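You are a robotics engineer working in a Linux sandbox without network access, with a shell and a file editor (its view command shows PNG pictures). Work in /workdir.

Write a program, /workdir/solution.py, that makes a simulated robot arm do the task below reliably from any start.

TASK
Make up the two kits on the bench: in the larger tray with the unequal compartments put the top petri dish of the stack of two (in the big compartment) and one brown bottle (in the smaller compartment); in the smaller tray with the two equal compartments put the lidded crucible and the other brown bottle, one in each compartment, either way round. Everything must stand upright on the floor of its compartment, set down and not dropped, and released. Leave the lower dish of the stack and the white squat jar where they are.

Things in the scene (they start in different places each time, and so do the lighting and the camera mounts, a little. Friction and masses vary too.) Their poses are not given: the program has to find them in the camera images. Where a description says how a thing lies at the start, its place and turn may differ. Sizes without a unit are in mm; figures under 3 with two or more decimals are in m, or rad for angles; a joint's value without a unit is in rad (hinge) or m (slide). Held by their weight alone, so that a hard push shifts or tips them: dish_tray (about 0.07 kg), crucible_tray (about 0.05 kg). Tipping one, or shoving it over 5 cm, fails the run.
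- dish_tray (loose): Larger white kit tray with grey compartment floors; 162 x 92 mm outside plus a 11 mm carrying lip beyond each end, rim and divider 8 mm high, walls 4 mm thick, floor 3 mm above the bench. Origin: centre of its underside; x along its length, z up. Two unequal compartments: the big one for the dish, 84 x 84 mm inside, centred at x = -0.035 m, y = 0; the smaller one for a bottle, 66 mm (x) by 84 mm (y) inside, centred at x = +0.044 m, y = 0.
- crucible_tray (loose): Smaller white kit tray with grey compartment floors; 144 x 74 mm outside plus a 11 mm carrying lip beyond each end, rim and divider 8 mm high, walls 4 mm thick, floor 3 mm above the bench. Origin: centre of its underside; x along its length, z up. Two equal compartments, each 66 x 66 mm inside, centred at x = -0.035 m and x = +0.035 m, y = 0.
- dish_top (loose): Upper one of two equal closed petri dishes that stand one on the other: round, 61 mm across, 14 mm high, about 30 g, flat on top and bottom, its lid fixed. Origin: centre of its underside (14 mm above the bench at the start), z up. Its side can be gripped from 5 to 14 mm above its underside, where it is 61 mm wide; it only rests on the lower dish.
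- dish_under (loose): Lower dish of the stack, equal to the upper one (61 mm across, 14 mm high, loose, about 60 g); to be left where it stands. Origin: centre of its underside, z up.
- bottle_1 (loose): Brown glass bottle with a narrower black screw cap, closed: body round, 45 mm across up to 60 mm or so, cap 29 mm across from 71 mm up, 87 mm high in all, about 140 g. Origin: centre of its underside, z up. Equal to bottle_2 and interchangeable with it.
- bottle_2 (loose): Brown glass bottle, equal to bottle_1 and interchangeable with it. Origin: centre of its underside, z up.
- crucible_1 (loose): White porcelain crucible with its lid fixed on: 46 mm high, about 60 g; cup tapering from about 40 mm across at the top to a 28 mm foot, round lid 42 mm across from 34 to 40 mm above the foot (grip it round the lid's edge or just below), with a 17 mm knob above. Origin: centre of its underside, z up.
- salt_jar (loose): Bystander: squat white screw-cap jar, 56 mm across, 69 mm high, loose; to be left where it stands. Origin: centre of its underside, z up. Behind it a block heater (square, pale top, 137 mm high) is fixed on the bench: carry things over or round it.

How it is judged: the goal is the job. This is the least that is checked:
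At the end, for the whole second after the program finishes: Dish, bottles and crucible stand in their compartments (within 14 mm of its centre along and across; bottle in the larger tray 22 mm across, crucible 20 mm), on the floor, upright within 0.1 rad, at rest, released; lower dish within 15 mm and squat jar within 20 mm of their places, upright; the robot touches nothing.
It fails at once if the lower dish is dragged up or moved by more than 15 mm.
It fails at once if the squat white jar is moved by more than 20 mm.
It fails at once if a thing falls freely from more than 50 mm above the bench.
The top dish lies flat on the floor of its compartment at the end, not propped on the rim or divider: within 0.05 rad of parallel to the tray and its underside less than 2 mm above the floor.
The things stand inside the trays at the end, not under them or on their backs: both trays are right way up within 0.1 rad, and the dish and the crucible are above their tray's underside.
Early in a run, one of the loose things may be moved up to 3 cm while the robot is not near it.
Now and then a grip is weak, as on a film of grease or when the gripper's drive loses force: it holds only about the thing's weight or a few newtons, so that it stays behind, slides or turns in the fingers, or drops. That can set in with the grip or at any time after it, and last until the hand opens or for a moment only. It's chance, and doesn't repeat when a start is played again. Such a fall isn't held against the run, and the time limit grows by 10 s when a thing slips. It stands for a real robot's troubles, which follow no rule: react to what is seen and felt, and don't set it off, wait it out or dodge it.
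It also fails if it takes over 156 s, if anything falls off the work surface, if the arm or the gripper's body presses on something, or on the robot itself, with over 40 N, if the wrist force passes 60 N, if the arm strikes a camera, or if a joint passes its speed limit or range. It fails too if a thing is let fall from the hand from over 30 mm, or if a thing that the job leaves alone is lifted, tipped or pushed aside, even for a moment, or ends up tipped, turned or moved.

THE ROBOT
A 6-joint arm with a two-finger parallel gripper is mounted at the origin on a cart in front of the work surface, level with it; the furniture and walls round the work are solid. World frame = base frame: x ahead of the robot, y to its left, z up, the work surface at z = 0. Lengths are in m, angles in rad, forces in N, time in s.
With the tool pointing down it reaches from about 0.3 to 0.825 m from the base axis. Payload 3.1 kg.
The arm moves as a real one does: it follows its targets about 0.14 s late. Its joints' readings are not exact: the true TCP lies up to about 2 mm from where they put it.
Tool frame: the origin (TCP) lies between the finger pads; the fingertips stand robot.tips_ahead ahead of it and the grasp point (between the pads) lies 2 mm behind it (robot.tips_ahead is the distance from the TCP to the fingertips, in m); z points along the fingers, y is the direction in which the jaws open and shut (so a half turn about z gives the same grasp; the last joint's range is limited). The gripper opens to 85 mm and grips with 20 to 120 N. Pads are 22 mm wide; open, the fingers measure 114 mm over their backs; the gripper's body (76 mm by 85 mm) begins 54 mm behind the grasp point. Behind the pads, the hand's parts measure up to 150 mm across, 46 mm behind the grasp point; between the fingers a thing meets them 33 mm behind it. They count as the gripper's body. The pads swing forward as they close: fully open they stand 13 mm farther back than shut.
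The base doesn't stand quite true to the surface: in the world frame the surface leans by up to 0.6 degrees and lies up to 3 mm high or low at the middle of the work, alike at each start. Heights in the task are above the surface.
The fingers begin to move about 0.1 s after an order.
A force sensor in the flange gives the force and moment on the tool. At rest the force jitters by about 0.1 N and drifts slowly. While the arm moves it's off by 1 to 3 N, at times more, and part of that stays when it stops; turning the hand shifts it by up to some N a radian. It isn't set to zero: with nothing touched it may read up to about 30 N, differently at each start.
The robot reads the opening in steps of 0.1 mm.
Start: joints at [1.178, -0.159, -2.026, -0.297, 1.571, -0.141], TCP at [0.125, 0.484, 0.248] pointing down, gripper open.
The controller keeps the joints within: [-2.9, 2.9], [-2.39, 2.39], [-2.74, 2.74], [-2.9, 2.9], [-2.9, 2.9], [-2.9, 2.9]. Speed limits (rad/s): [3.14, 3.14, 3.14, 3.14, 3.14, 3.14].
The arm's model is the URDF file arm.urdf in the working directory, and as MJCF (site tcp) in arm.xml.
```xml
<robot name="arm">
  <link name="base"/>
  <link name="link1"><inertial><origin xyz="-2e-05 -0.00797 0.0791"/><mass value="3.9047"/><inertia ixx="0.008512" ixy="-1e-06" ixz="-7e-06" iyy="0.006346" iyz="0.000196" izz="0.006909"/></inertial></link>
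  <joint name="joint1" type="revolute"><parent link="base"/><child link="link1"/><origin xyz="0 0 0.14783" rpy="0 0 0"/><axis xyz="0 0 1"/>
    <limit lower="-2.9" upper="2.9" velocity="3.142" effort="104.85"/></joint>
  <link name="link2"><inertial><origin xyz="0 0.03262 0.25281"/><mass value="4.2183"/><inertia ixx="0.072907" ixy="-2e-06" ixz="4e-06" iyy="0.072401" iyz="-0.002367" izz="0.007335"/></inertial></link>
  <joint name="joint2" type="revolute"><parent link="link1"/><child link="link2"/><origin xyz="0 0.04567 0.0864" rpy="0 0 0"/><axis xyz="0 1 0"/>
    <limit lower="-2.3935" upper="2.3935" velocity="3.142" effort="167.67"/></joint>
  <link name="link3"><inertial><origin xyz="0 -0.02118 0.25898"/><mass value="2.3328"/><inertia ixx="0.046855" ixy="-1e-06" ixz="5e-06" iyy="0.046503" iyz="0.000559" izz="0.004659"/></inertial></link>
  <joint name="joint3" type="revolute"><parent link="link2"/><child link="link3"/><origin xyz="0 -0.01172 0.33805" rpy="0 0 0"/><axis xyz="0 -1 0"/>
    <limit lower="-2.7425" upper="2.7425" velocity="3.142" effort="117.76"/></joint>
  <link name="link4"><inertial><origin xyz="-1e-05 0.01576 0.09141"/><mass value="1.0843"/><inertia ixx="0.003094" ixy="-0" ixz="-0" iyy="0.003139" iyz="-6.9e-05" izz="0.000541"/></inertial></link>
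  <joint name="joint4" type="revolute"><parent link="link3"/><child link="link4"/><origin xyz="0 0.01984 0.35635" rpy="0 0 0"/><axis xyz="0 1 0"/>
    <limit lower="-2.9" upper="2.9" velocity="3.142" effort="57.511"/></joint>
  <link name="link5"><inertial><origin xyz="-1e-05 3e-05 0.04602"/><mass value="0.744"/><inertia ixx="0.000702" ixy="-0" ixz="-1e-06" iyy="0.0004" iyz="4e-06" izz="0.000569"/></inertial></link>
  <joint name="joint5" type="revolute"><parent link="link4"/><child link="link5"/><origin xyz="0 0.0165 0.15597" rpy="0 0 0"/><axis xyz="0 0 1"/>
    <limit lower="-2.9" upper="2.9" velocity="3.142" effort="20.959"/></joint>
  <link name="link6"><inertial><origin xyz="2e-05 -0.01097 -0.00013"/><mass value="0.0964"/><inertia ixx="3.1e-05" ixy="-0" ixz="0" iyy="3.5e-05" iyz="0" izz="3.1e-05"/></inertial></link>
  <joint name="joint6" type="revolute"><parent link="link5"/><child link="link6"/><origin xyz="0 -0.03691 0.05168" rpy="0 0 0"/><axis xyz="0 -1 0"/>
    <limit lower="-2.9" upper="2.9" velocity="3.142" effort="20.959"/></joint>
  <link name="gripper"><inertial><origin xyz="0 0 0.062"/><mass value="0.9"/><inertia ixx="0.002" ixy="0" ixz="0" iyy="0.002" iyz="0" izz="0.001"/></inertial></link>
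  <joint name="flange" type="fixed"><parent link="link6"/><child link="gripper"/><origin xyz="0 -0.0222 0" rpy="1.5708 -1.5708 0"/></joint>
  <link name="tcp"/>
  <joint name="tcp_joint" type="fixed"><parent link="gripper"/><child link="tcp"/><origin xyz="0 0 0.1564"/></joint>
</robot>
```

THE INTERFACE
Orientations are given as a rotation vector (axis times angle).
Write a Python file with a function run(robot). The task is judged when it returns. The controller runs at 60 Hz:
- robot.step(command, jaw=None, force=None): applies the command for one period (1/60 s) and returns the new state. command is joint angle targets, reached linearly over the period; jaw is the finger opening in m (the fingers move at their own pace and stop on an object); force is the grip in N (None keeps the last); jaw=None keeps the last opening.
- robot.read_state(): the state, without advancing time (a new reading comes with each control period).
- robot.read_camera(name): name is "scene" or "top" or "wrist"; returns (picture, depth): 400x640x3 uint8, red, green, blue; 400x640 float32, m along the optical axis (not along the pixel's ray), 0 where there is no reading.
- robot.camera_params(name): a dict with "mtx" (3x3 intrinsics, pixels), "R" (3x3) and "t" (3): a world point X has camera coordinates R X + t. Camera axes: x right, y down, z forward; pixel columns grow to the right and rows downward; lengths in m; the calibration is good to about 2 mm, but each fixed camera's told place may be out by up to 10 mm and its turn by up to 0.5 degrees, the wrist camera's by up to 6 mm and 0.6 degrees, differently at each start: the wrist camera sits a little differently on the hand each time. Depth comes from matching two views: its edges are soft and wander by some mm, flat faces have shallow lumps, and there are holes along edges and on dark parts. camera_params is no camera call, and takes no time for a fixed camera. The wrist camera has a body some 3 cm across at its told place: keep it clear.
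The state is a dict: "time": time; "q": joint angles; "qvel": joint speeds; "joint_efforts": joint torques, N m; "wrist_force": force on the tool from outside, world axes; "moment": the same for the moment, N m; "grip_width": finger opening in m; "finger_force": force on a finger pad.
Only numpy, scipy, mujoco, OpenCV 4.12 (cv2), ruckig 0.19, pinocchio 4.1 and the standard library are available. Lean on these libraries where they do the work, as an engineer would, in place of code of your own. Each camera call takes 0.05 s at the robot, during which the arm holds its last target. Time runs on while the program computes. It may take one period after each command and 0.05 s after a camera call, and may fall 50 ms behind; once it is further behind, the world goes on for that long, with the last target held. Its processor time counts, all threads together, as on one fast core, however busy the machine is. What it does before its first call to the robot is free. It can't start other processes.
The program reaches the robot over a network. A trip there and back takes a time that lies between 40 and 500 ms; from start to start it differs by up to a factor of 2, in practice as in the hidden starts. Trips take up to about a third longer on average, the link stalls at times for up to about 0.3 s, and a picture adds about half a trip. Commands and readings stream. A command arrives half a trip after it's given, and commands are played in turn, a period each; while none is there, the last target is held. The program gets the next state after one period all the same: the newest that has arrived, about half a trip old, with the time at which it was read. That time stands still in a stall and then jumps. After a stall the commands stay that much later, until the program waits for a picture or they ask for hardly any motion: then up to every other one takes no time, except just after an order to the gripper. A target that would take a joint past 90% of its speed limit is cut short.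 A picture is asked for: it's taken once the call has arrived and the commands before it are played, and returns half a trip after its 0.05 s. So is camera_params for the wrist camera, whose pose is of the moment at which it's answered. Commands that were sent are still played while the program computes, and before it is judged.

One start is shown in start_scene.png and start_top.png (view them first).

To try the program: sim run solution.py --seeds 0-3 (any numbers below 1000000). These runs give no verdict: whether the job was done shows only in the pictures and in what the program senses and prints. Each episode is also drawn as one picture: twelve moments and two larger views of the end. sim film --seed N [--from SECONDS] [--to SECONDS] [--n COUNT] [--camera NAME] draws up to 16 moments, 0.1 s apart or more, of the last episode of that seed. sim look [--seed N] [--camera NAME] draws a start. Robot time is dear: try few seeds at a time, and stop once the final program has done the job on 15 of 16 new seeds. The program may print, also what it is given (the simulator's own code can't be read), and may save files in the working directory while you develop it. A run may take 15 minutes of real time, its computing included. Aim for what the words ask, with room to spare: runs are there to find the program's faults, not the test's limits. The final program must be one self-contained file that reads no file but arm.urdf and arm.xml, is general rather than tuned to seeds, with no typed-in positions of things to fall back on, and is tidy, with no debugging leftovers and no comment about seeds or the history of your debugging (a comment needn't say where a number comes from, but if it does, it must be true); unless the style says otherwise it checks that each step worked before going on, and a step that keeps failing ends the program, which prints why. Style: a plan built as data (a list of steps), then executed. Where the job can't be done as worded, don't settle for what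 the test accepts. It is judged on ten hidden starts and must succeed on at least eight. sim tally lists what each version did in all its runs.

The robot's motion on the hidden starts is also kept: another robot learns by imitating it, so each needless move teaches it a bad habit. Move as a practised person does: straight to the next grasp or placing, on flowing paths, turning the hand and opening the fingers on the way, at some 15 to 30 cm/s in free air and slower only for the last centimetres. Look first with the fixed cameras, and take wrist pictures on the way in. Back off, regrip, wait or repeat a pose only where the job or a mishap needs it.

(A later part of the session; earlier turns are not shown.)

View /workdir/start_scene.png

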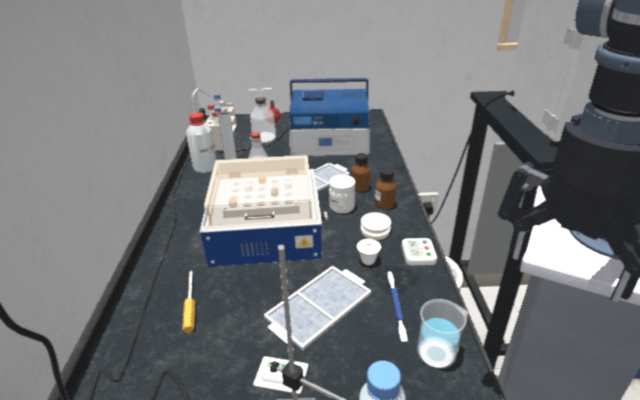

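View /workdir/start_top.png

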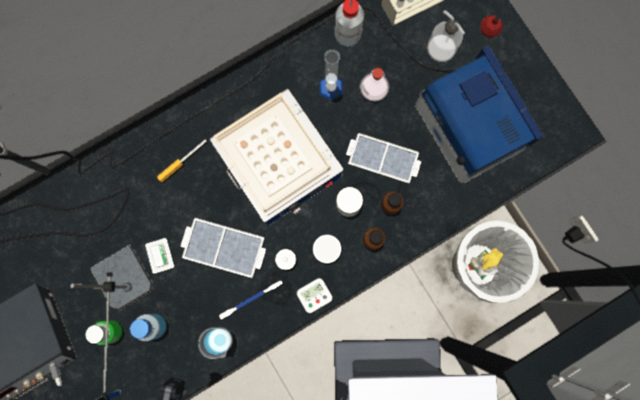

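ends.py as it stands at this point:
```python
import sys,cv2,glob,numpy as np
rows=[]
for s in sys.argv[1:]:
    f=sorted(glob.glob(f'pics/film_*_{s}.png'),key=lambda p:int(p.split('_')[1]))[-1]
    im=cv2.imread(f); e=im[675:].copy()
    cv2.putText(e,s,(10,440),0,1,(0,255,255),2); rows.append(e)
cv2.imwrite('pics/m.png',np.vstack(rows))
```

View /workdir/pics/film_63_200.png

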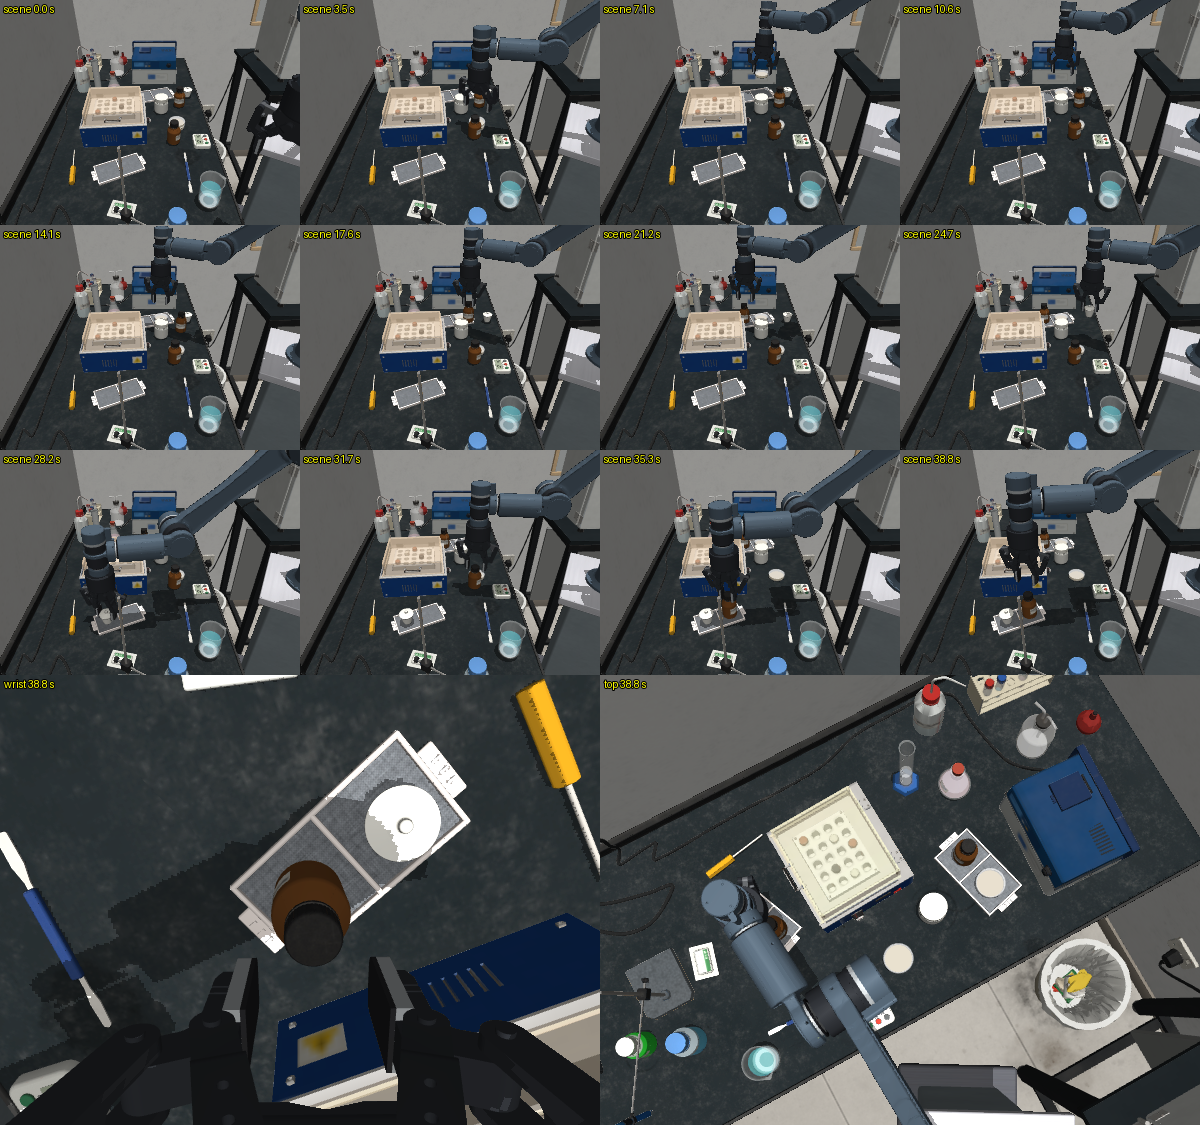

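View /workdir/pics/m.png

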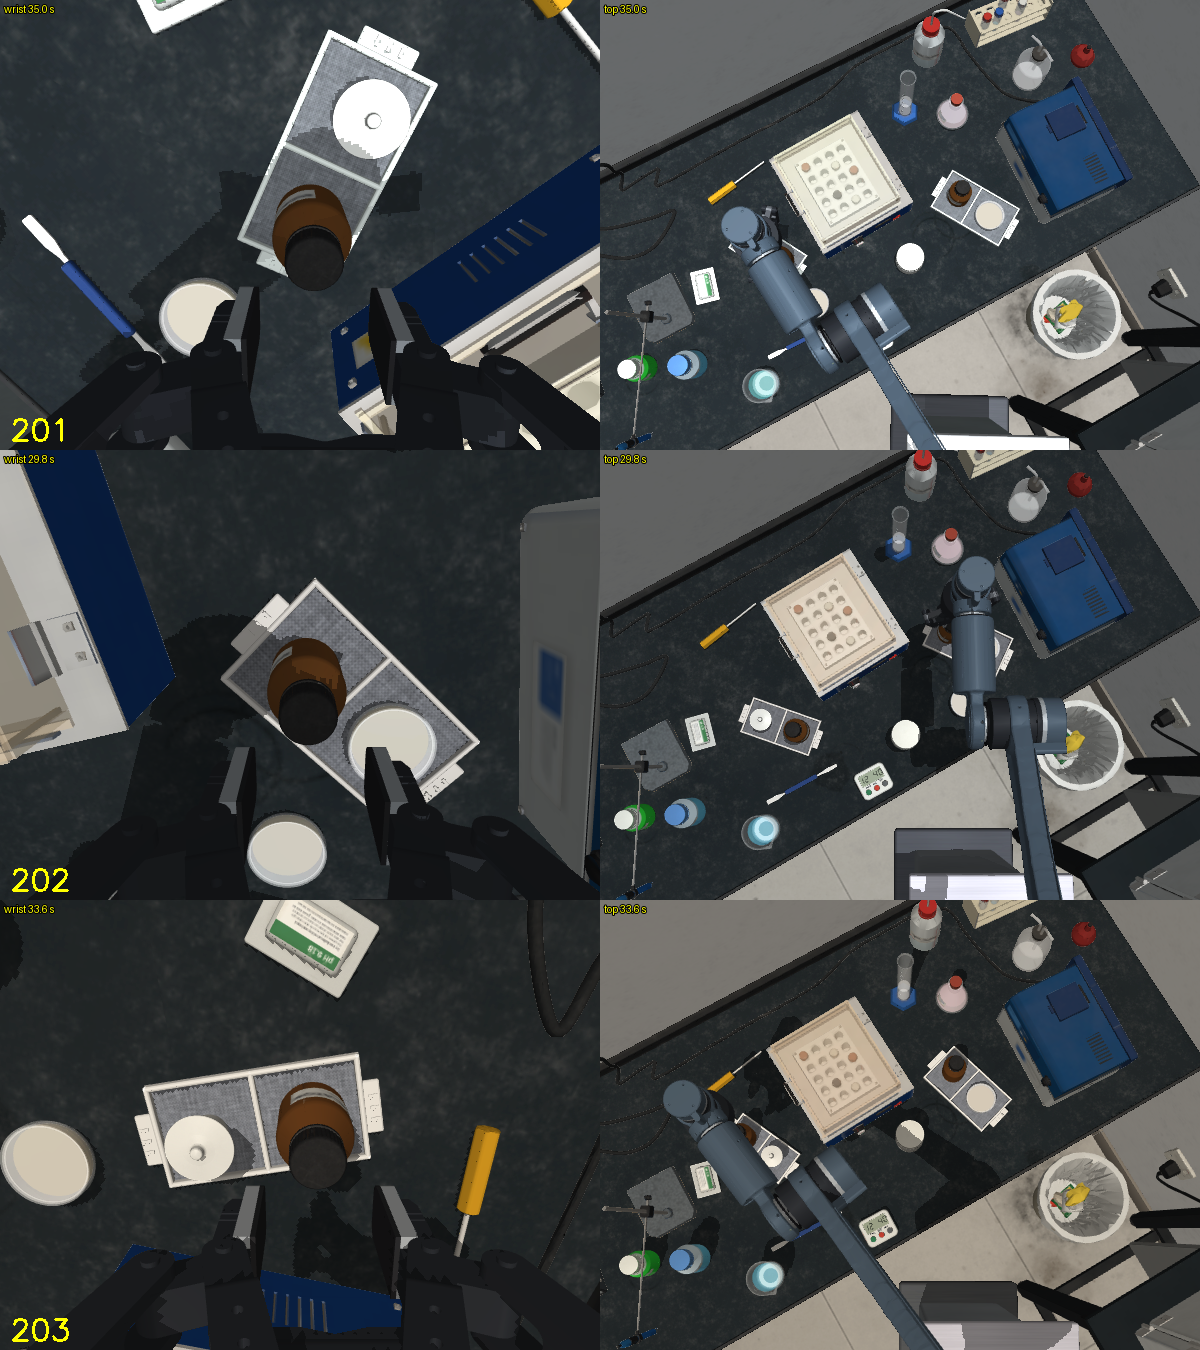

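```bash
cd /workdir && sim run solution.py --seeds 204-207 && python3 ends.py 204 205 206 207
```

View /workdir/pics/m.png

```text
seed 204: ran (32.37 s, 0.21 s of it while the program computed)
  peaks (forces smoothed over 0.04 s; joint_speed as a share of its limit): {'wrist_N': 5.64, 'joint_speed': 0.52}
  printed:
    31.0 s: both kits are made up
seed 205: ran (35.21 s, 0.35 s of it while the program computed)
  peaks (forces smoothed over 0.04 s; joint_speed as a share of its limit): {'wrist_N': 9.21, 'joint_speed': 0.38}
  printed:
    33.8 s: both kits are made up
seed 206: ran (37.33 s, 0.55 s of it while the program computed)
  peaks (forces smoothed over 0.04 s; joint_speed as a share of its limit): {'wrist_N': 7.43, 'joint_speed': 0.58}
  printed:
    27.4 s: the second bottle slipped from the fingers; trying again
    35.9 s: both kits are made up
seed 207: ran (31.76 s, 0.26 s of it while the program computed)
  peaks (forces smoothed over 0.04 s; joint_speed as a share of its limit): {'wrist_N': 6.49, 'joint_speed': 0.31}
  printed:
    30.4 s: both kits are made up
seed 204 drawn, picture: /workdir/pics/film_67_204.png
seed 205 drawn, picture: /workdir/pics/film_67_205.png
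seed 206 drawn, picture: /workdir/pics/film_67_206.png
seed 207 drawn, picture: /workdir/pics/film_67_207.png
4 run
```

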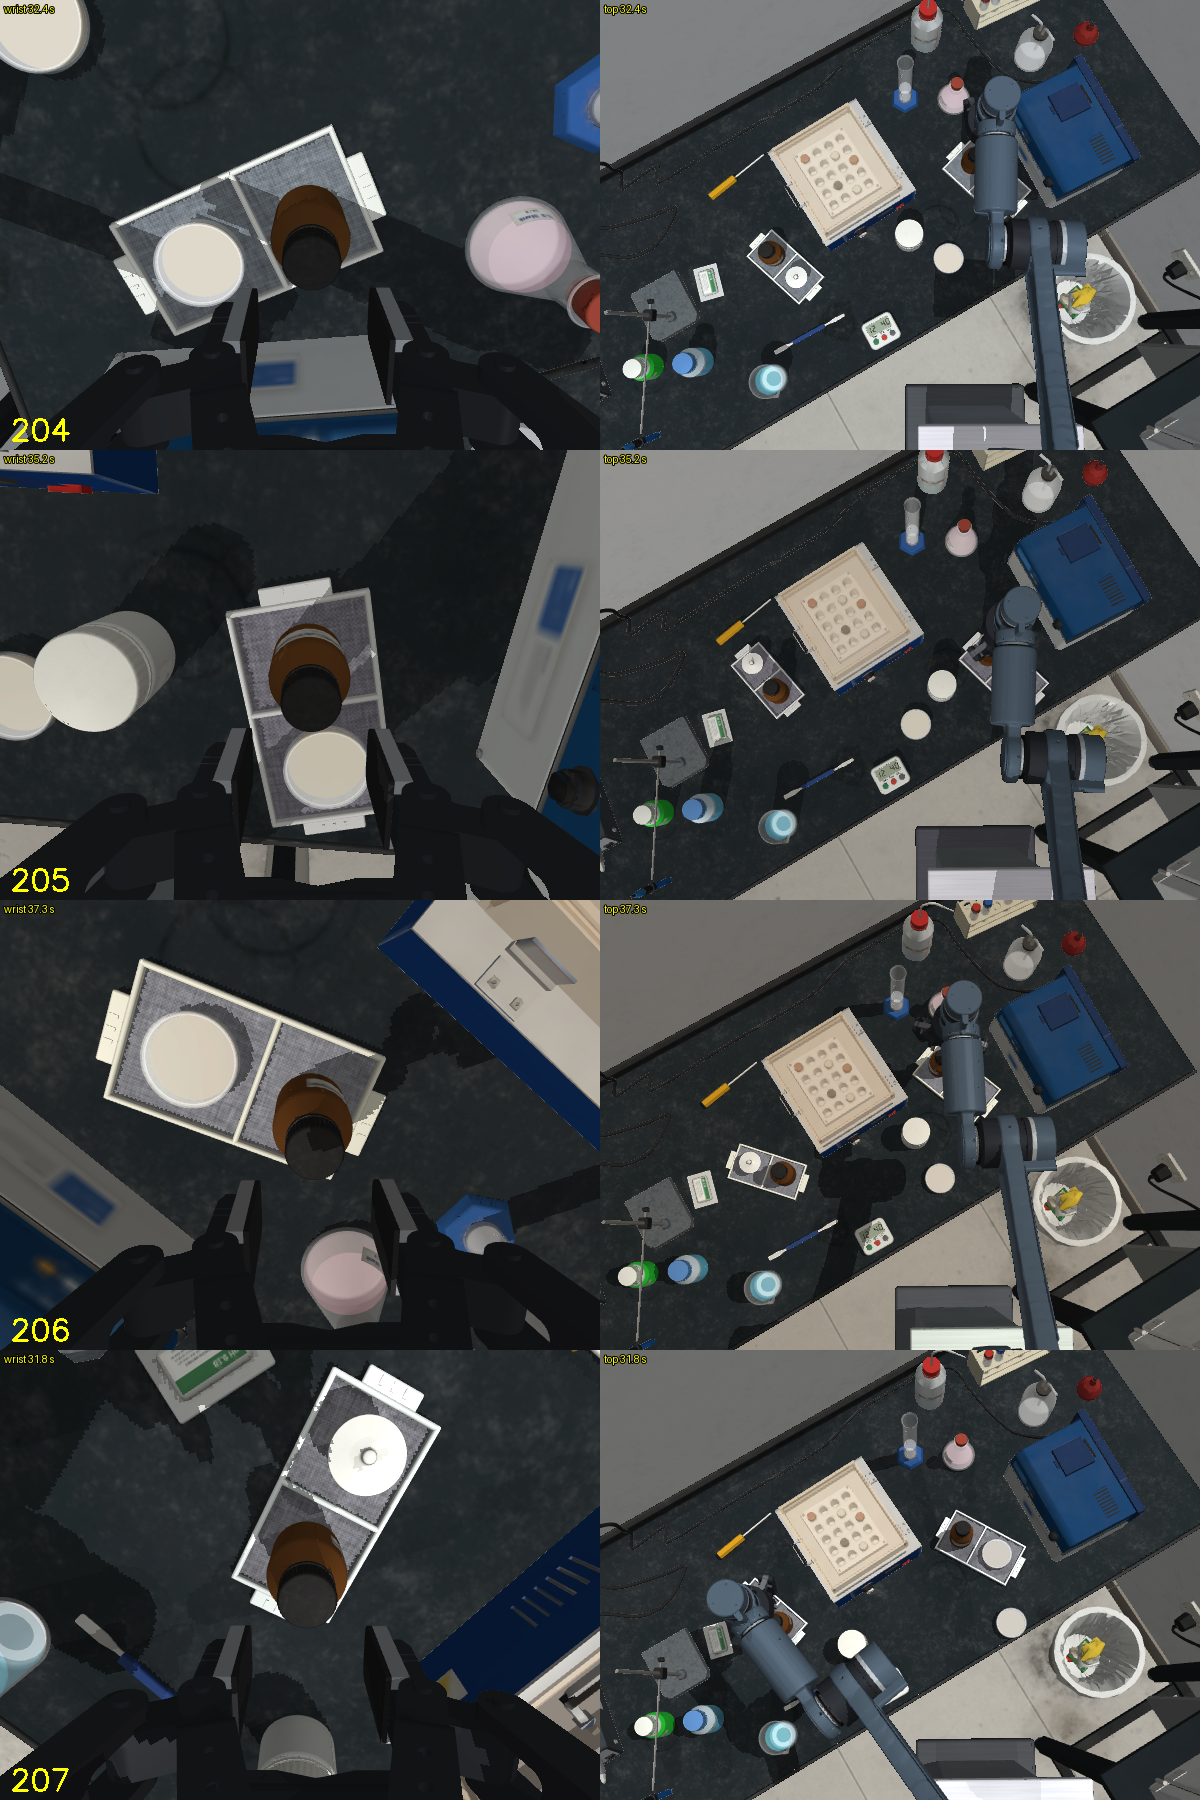

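```bash
cd /workdir && sim film --seed 206 --from 26 --to 31 --n 12; sim run solution.py --seeds 208-211 && python3 ends.py 208 209 210 211
```

View /workdir/pics/m.png

```text
picture: /workdir/pics/part_3_206.png
seed 208: ran (35.37 s, 0.28 s of it while the program computed)
  peaks (forces smoothed over 0.04 s; joint_speed as a share of its limit): {'wrist_N': 11.68, 'joint_speed': 0.3}
  printed:
    12.5 s: the dish slipped from the fingers; trying again
    34.0 s: both kits are made up
seed 209: ran (34.83 s, 0.25 s of it while the program computed)
  peaks (forces smoothed over 0.04 s; joint_speed as a share of its limit): {'wrist_N': 6.49, 'joint_speed': 0.38}
  printed:
    33.5 s: both kits are made up
seed 210: ran (33.07 s, 0.24 s of it while the program computed)
  peaks (forces smoothed over 0.04 s; joint_speed as a share of its limit): {'wrist_N': 7.71, 'joint_speed': 0.28}
  printed:
    31.7 s: both kits are made up
seed 211: ran (34.93 s, 0.38 s of it while the program computed)
  peaks (forces smoothed over 0.04 s; joint_speed as a share of its limit): {'wrist_N': 6.58, 'joint_speed': 0.39}
  printed:
    33.5 s: both kits are made up
seed 208 drawn, picture: /workdir/pics/film_71_208.png
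seed 209 drawn, picture: /workdir/pics/film_71_209.png
seed 210 drawn, picture: /workdir/pics/film_71_210.png
seed 211 drawn, picture: /workdir/pics/film_71_211.png
4 run
```

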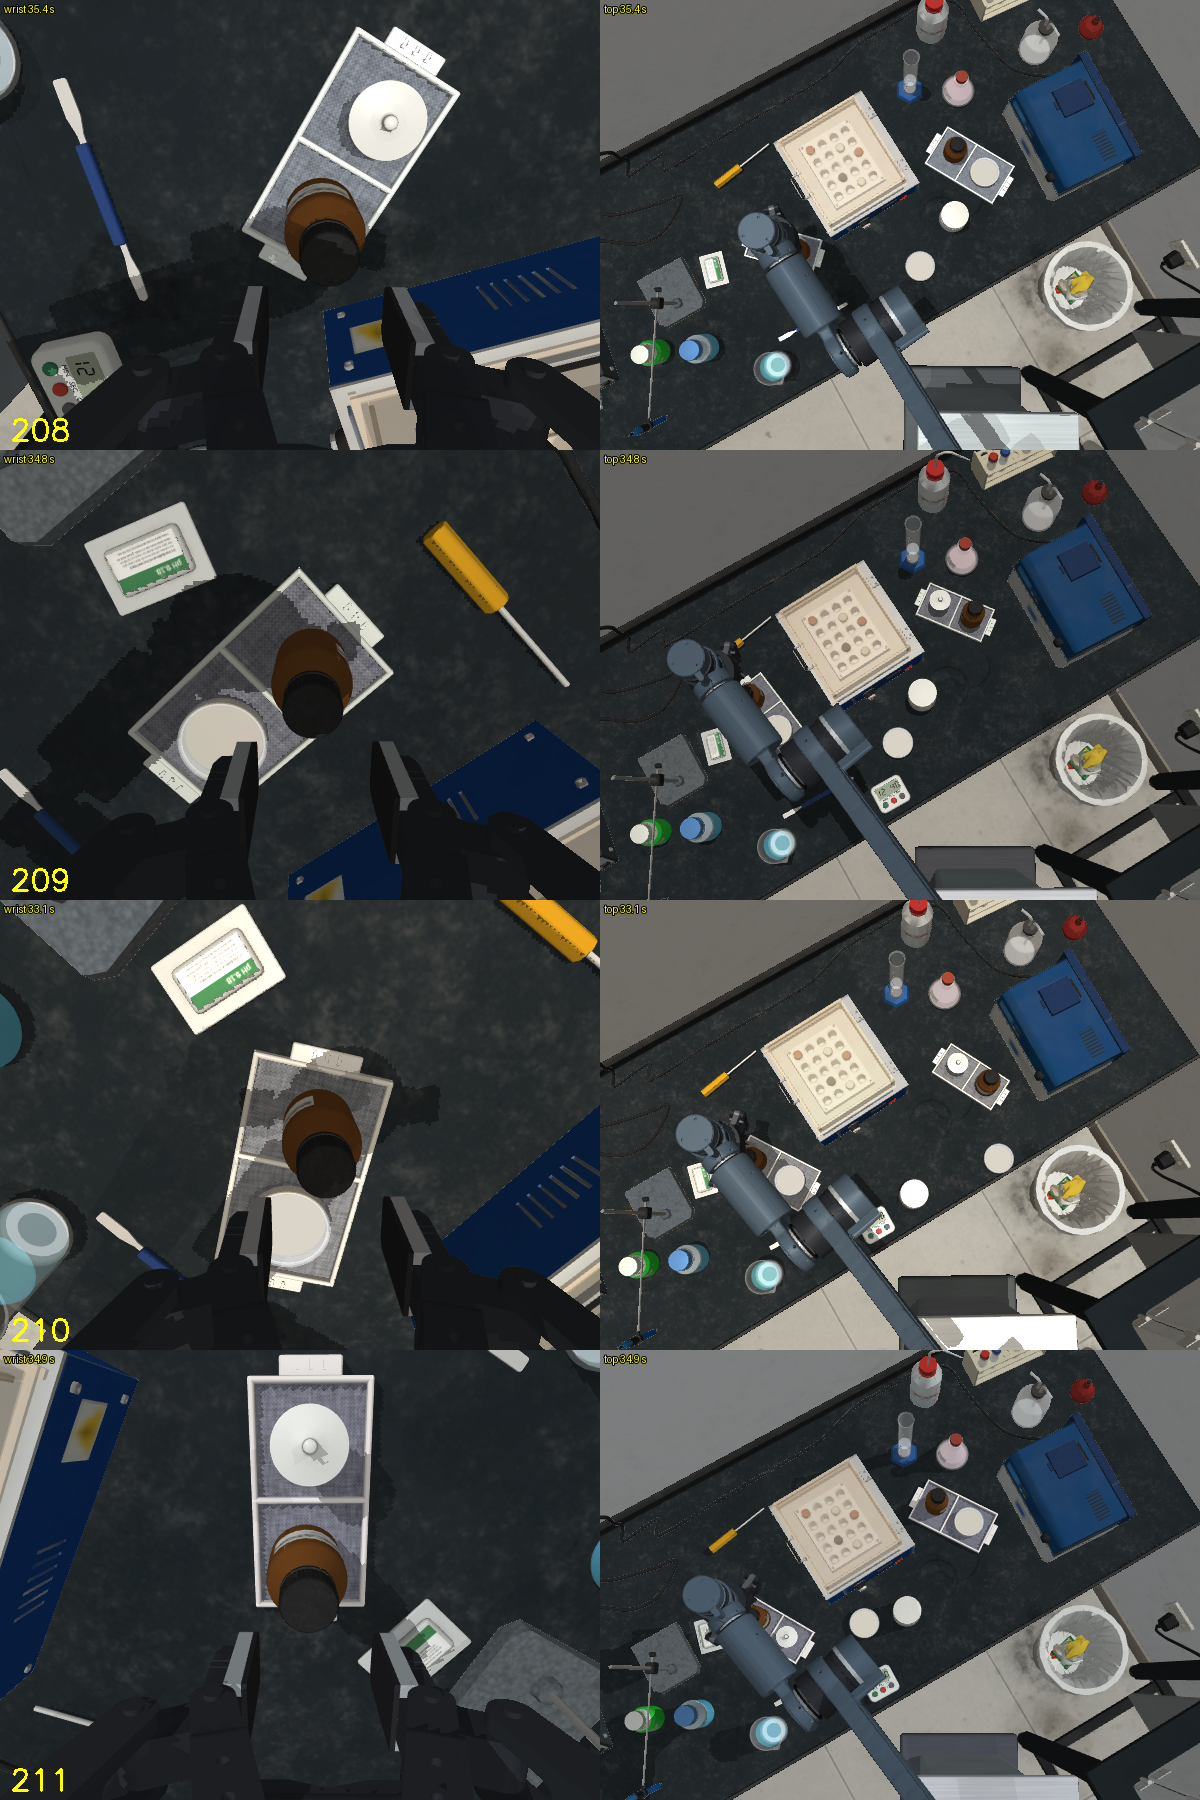

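```bash
cd /workdir && sim film --seed 208 --from 11 --to 16.5 --n 12; sim run solution.py --seeds 212-215 && python3 ends.py 212 213 214 215; ls pics/part_*208*
```

View /workdir/pics/m.png

View /workdir/pics/part_3_206.png

```text
picture: /workdir/pics/part_4_208.png
seed 212: ran (33.98 s, 0.25 s of it while the program computed)
  peaks (forces smoothed over 0.04 s; joint_speed as a share of its limit): {'wrist_N': 7.02, 'joint_speed': 0.44}
  printed:
    32.6 s: both kits are made up
seed 213: ran (32.39 s, 0.22 s of it while the program computed)
  peaks (forces smoothed over 0.04 s; joint_speed as a share of its limit): {'wrist_N': 6.65, 'joint_speed': 0.41}
  printed:
    31.0 s: both kits are made up
seed 214: ran (31.51 s, 0.34 s of it while the program computed)
  peaks (forces smoothed over 0.04 s; joint_speed as a share of its limit): {'wrist_N': 5.72, 'joint_speed': 0.46}
  printed:
    30.1 s: both kits are made up
seed 215: ran (34.74 s, 0.23 s of it while the program computed)
  peaks (forces smoothed over 0.04 s; joint_speed as a share of its limit): {'wrist_N': 6.93, 'joint_speed': 0.53}
  printed:
    33.4 s: both kits are made up
seed 212 drawn, picture: /workdir/pics/film_75_212.png
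seed 213 drawn, picture: /workdir/pics/film_75_213.png
seed 214 drawn, picture: /workdir/pics/film_75_214.png
seed 215 drawn, picture: /workdir/pics/film_75_215.png
4 run
pics/part_4_208.png
```

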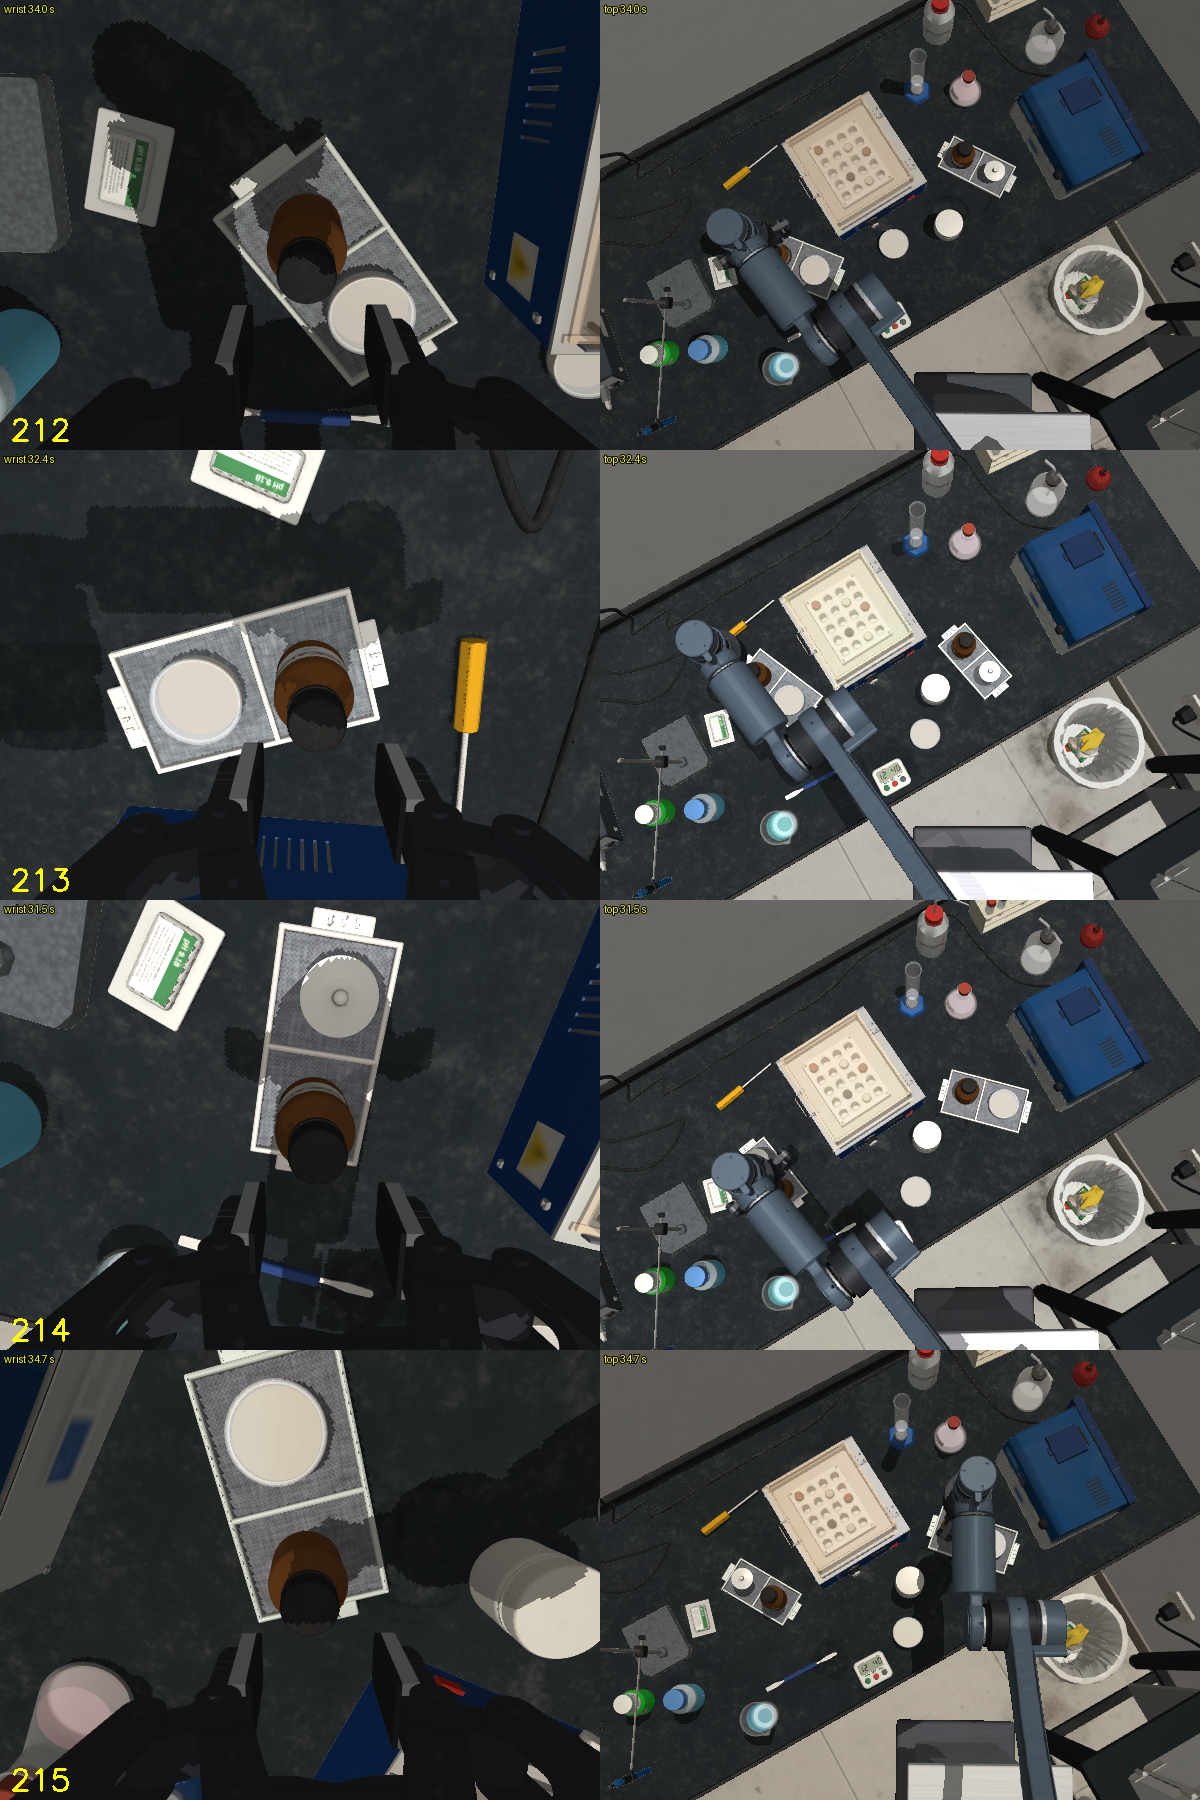

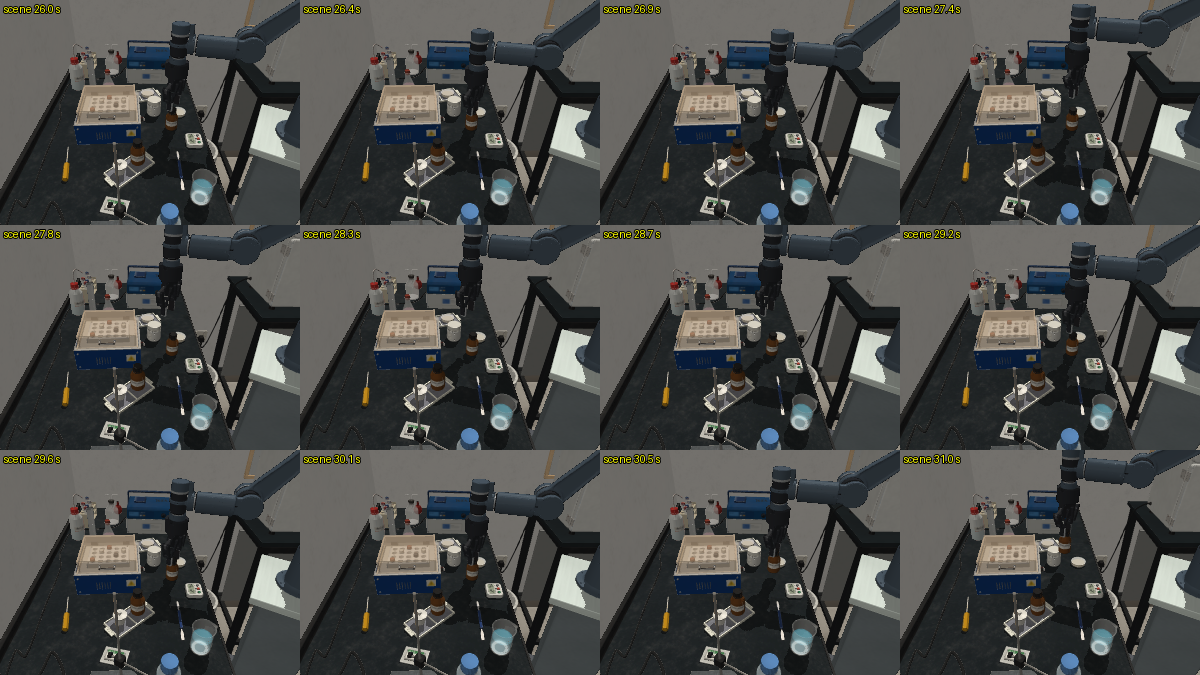

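View /workdir/pics/part_4_208.png

```bash
cd /workdir && sim tally | tail -60; grep -n "open(\|pickle\|import " solution.py
```

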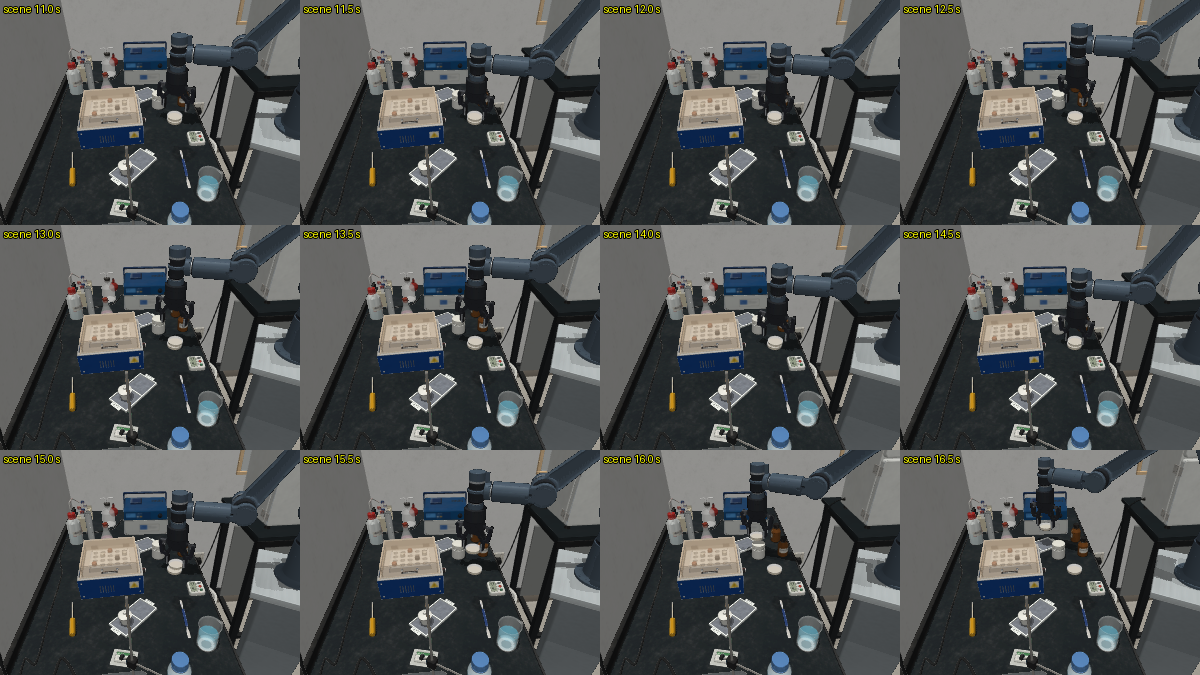

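```text
version 1, probe.py: 6 runs, on seeds 0-5; peak wrist force 0 N, highest fall 0 mm, largest shift of a thing to be left alone 0 mm
version 2, probe2.py: 1 runs, on seeds 0; peak wrist force 46 N, highest fall 0 mm, largest shift of a thing to be left alone 0 mm
version 3, dev.py: 2 runs, on seeds 0-1; peak wrist force 7 N, highest fall 0 mm, largest shift of a thing to be left alone 0 mm
version 4, dev.py: 8 runs, on seeds 1-8; peak wrist force 7 N, highest fall 0 mm, largest shift of a thing to be left alone 0 mm
version 5, drop.py: 4 runs, on seeds 10-13; peak wrist force 6 N, highest fall 48 mm, largest shift of a thing to be left alone 0 mm
version 6, drop.py: 4 runs, on seeds 14-17; peak wrist force 37 N, highest fall 66 mm, largest shift of a thing to be left alone 7 mm
version 7, probe.py: 24 runs, on seeds 100-123; peak wrist force 0 N, highest fall 0 mm, largest shift of a thing to be left alone 0 mm
version 8, dev.py: 4 runs, on seeds 1,20-21,112; peak wrist force 8 N, highest fall 0 mm, largest shift of a thing to be left alone 0 mm
version 9, dev.py: 6 runs, on seeds 1,112; peak wrist force 13 N, highest fall 4 mm, largest shift of a thing to be left alone 0 mm
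version 10, solution.py as it stands: 16 runs, on seeds 200-215; peak wrist force 12 N, highest fall 0 mm, largest shift of a thing to be left alone 1 mm
7:import itertools
8:from collections import Counter, deque
9:from dataclasses import dataclass
10:from functools import cache, cached_property
12:import cv2
13:import mujoco
14:import numpy as np
15:import ruckig
16:from scipy.optimize import least_squares
17:from scipy.spatial.transform import Rotation
```

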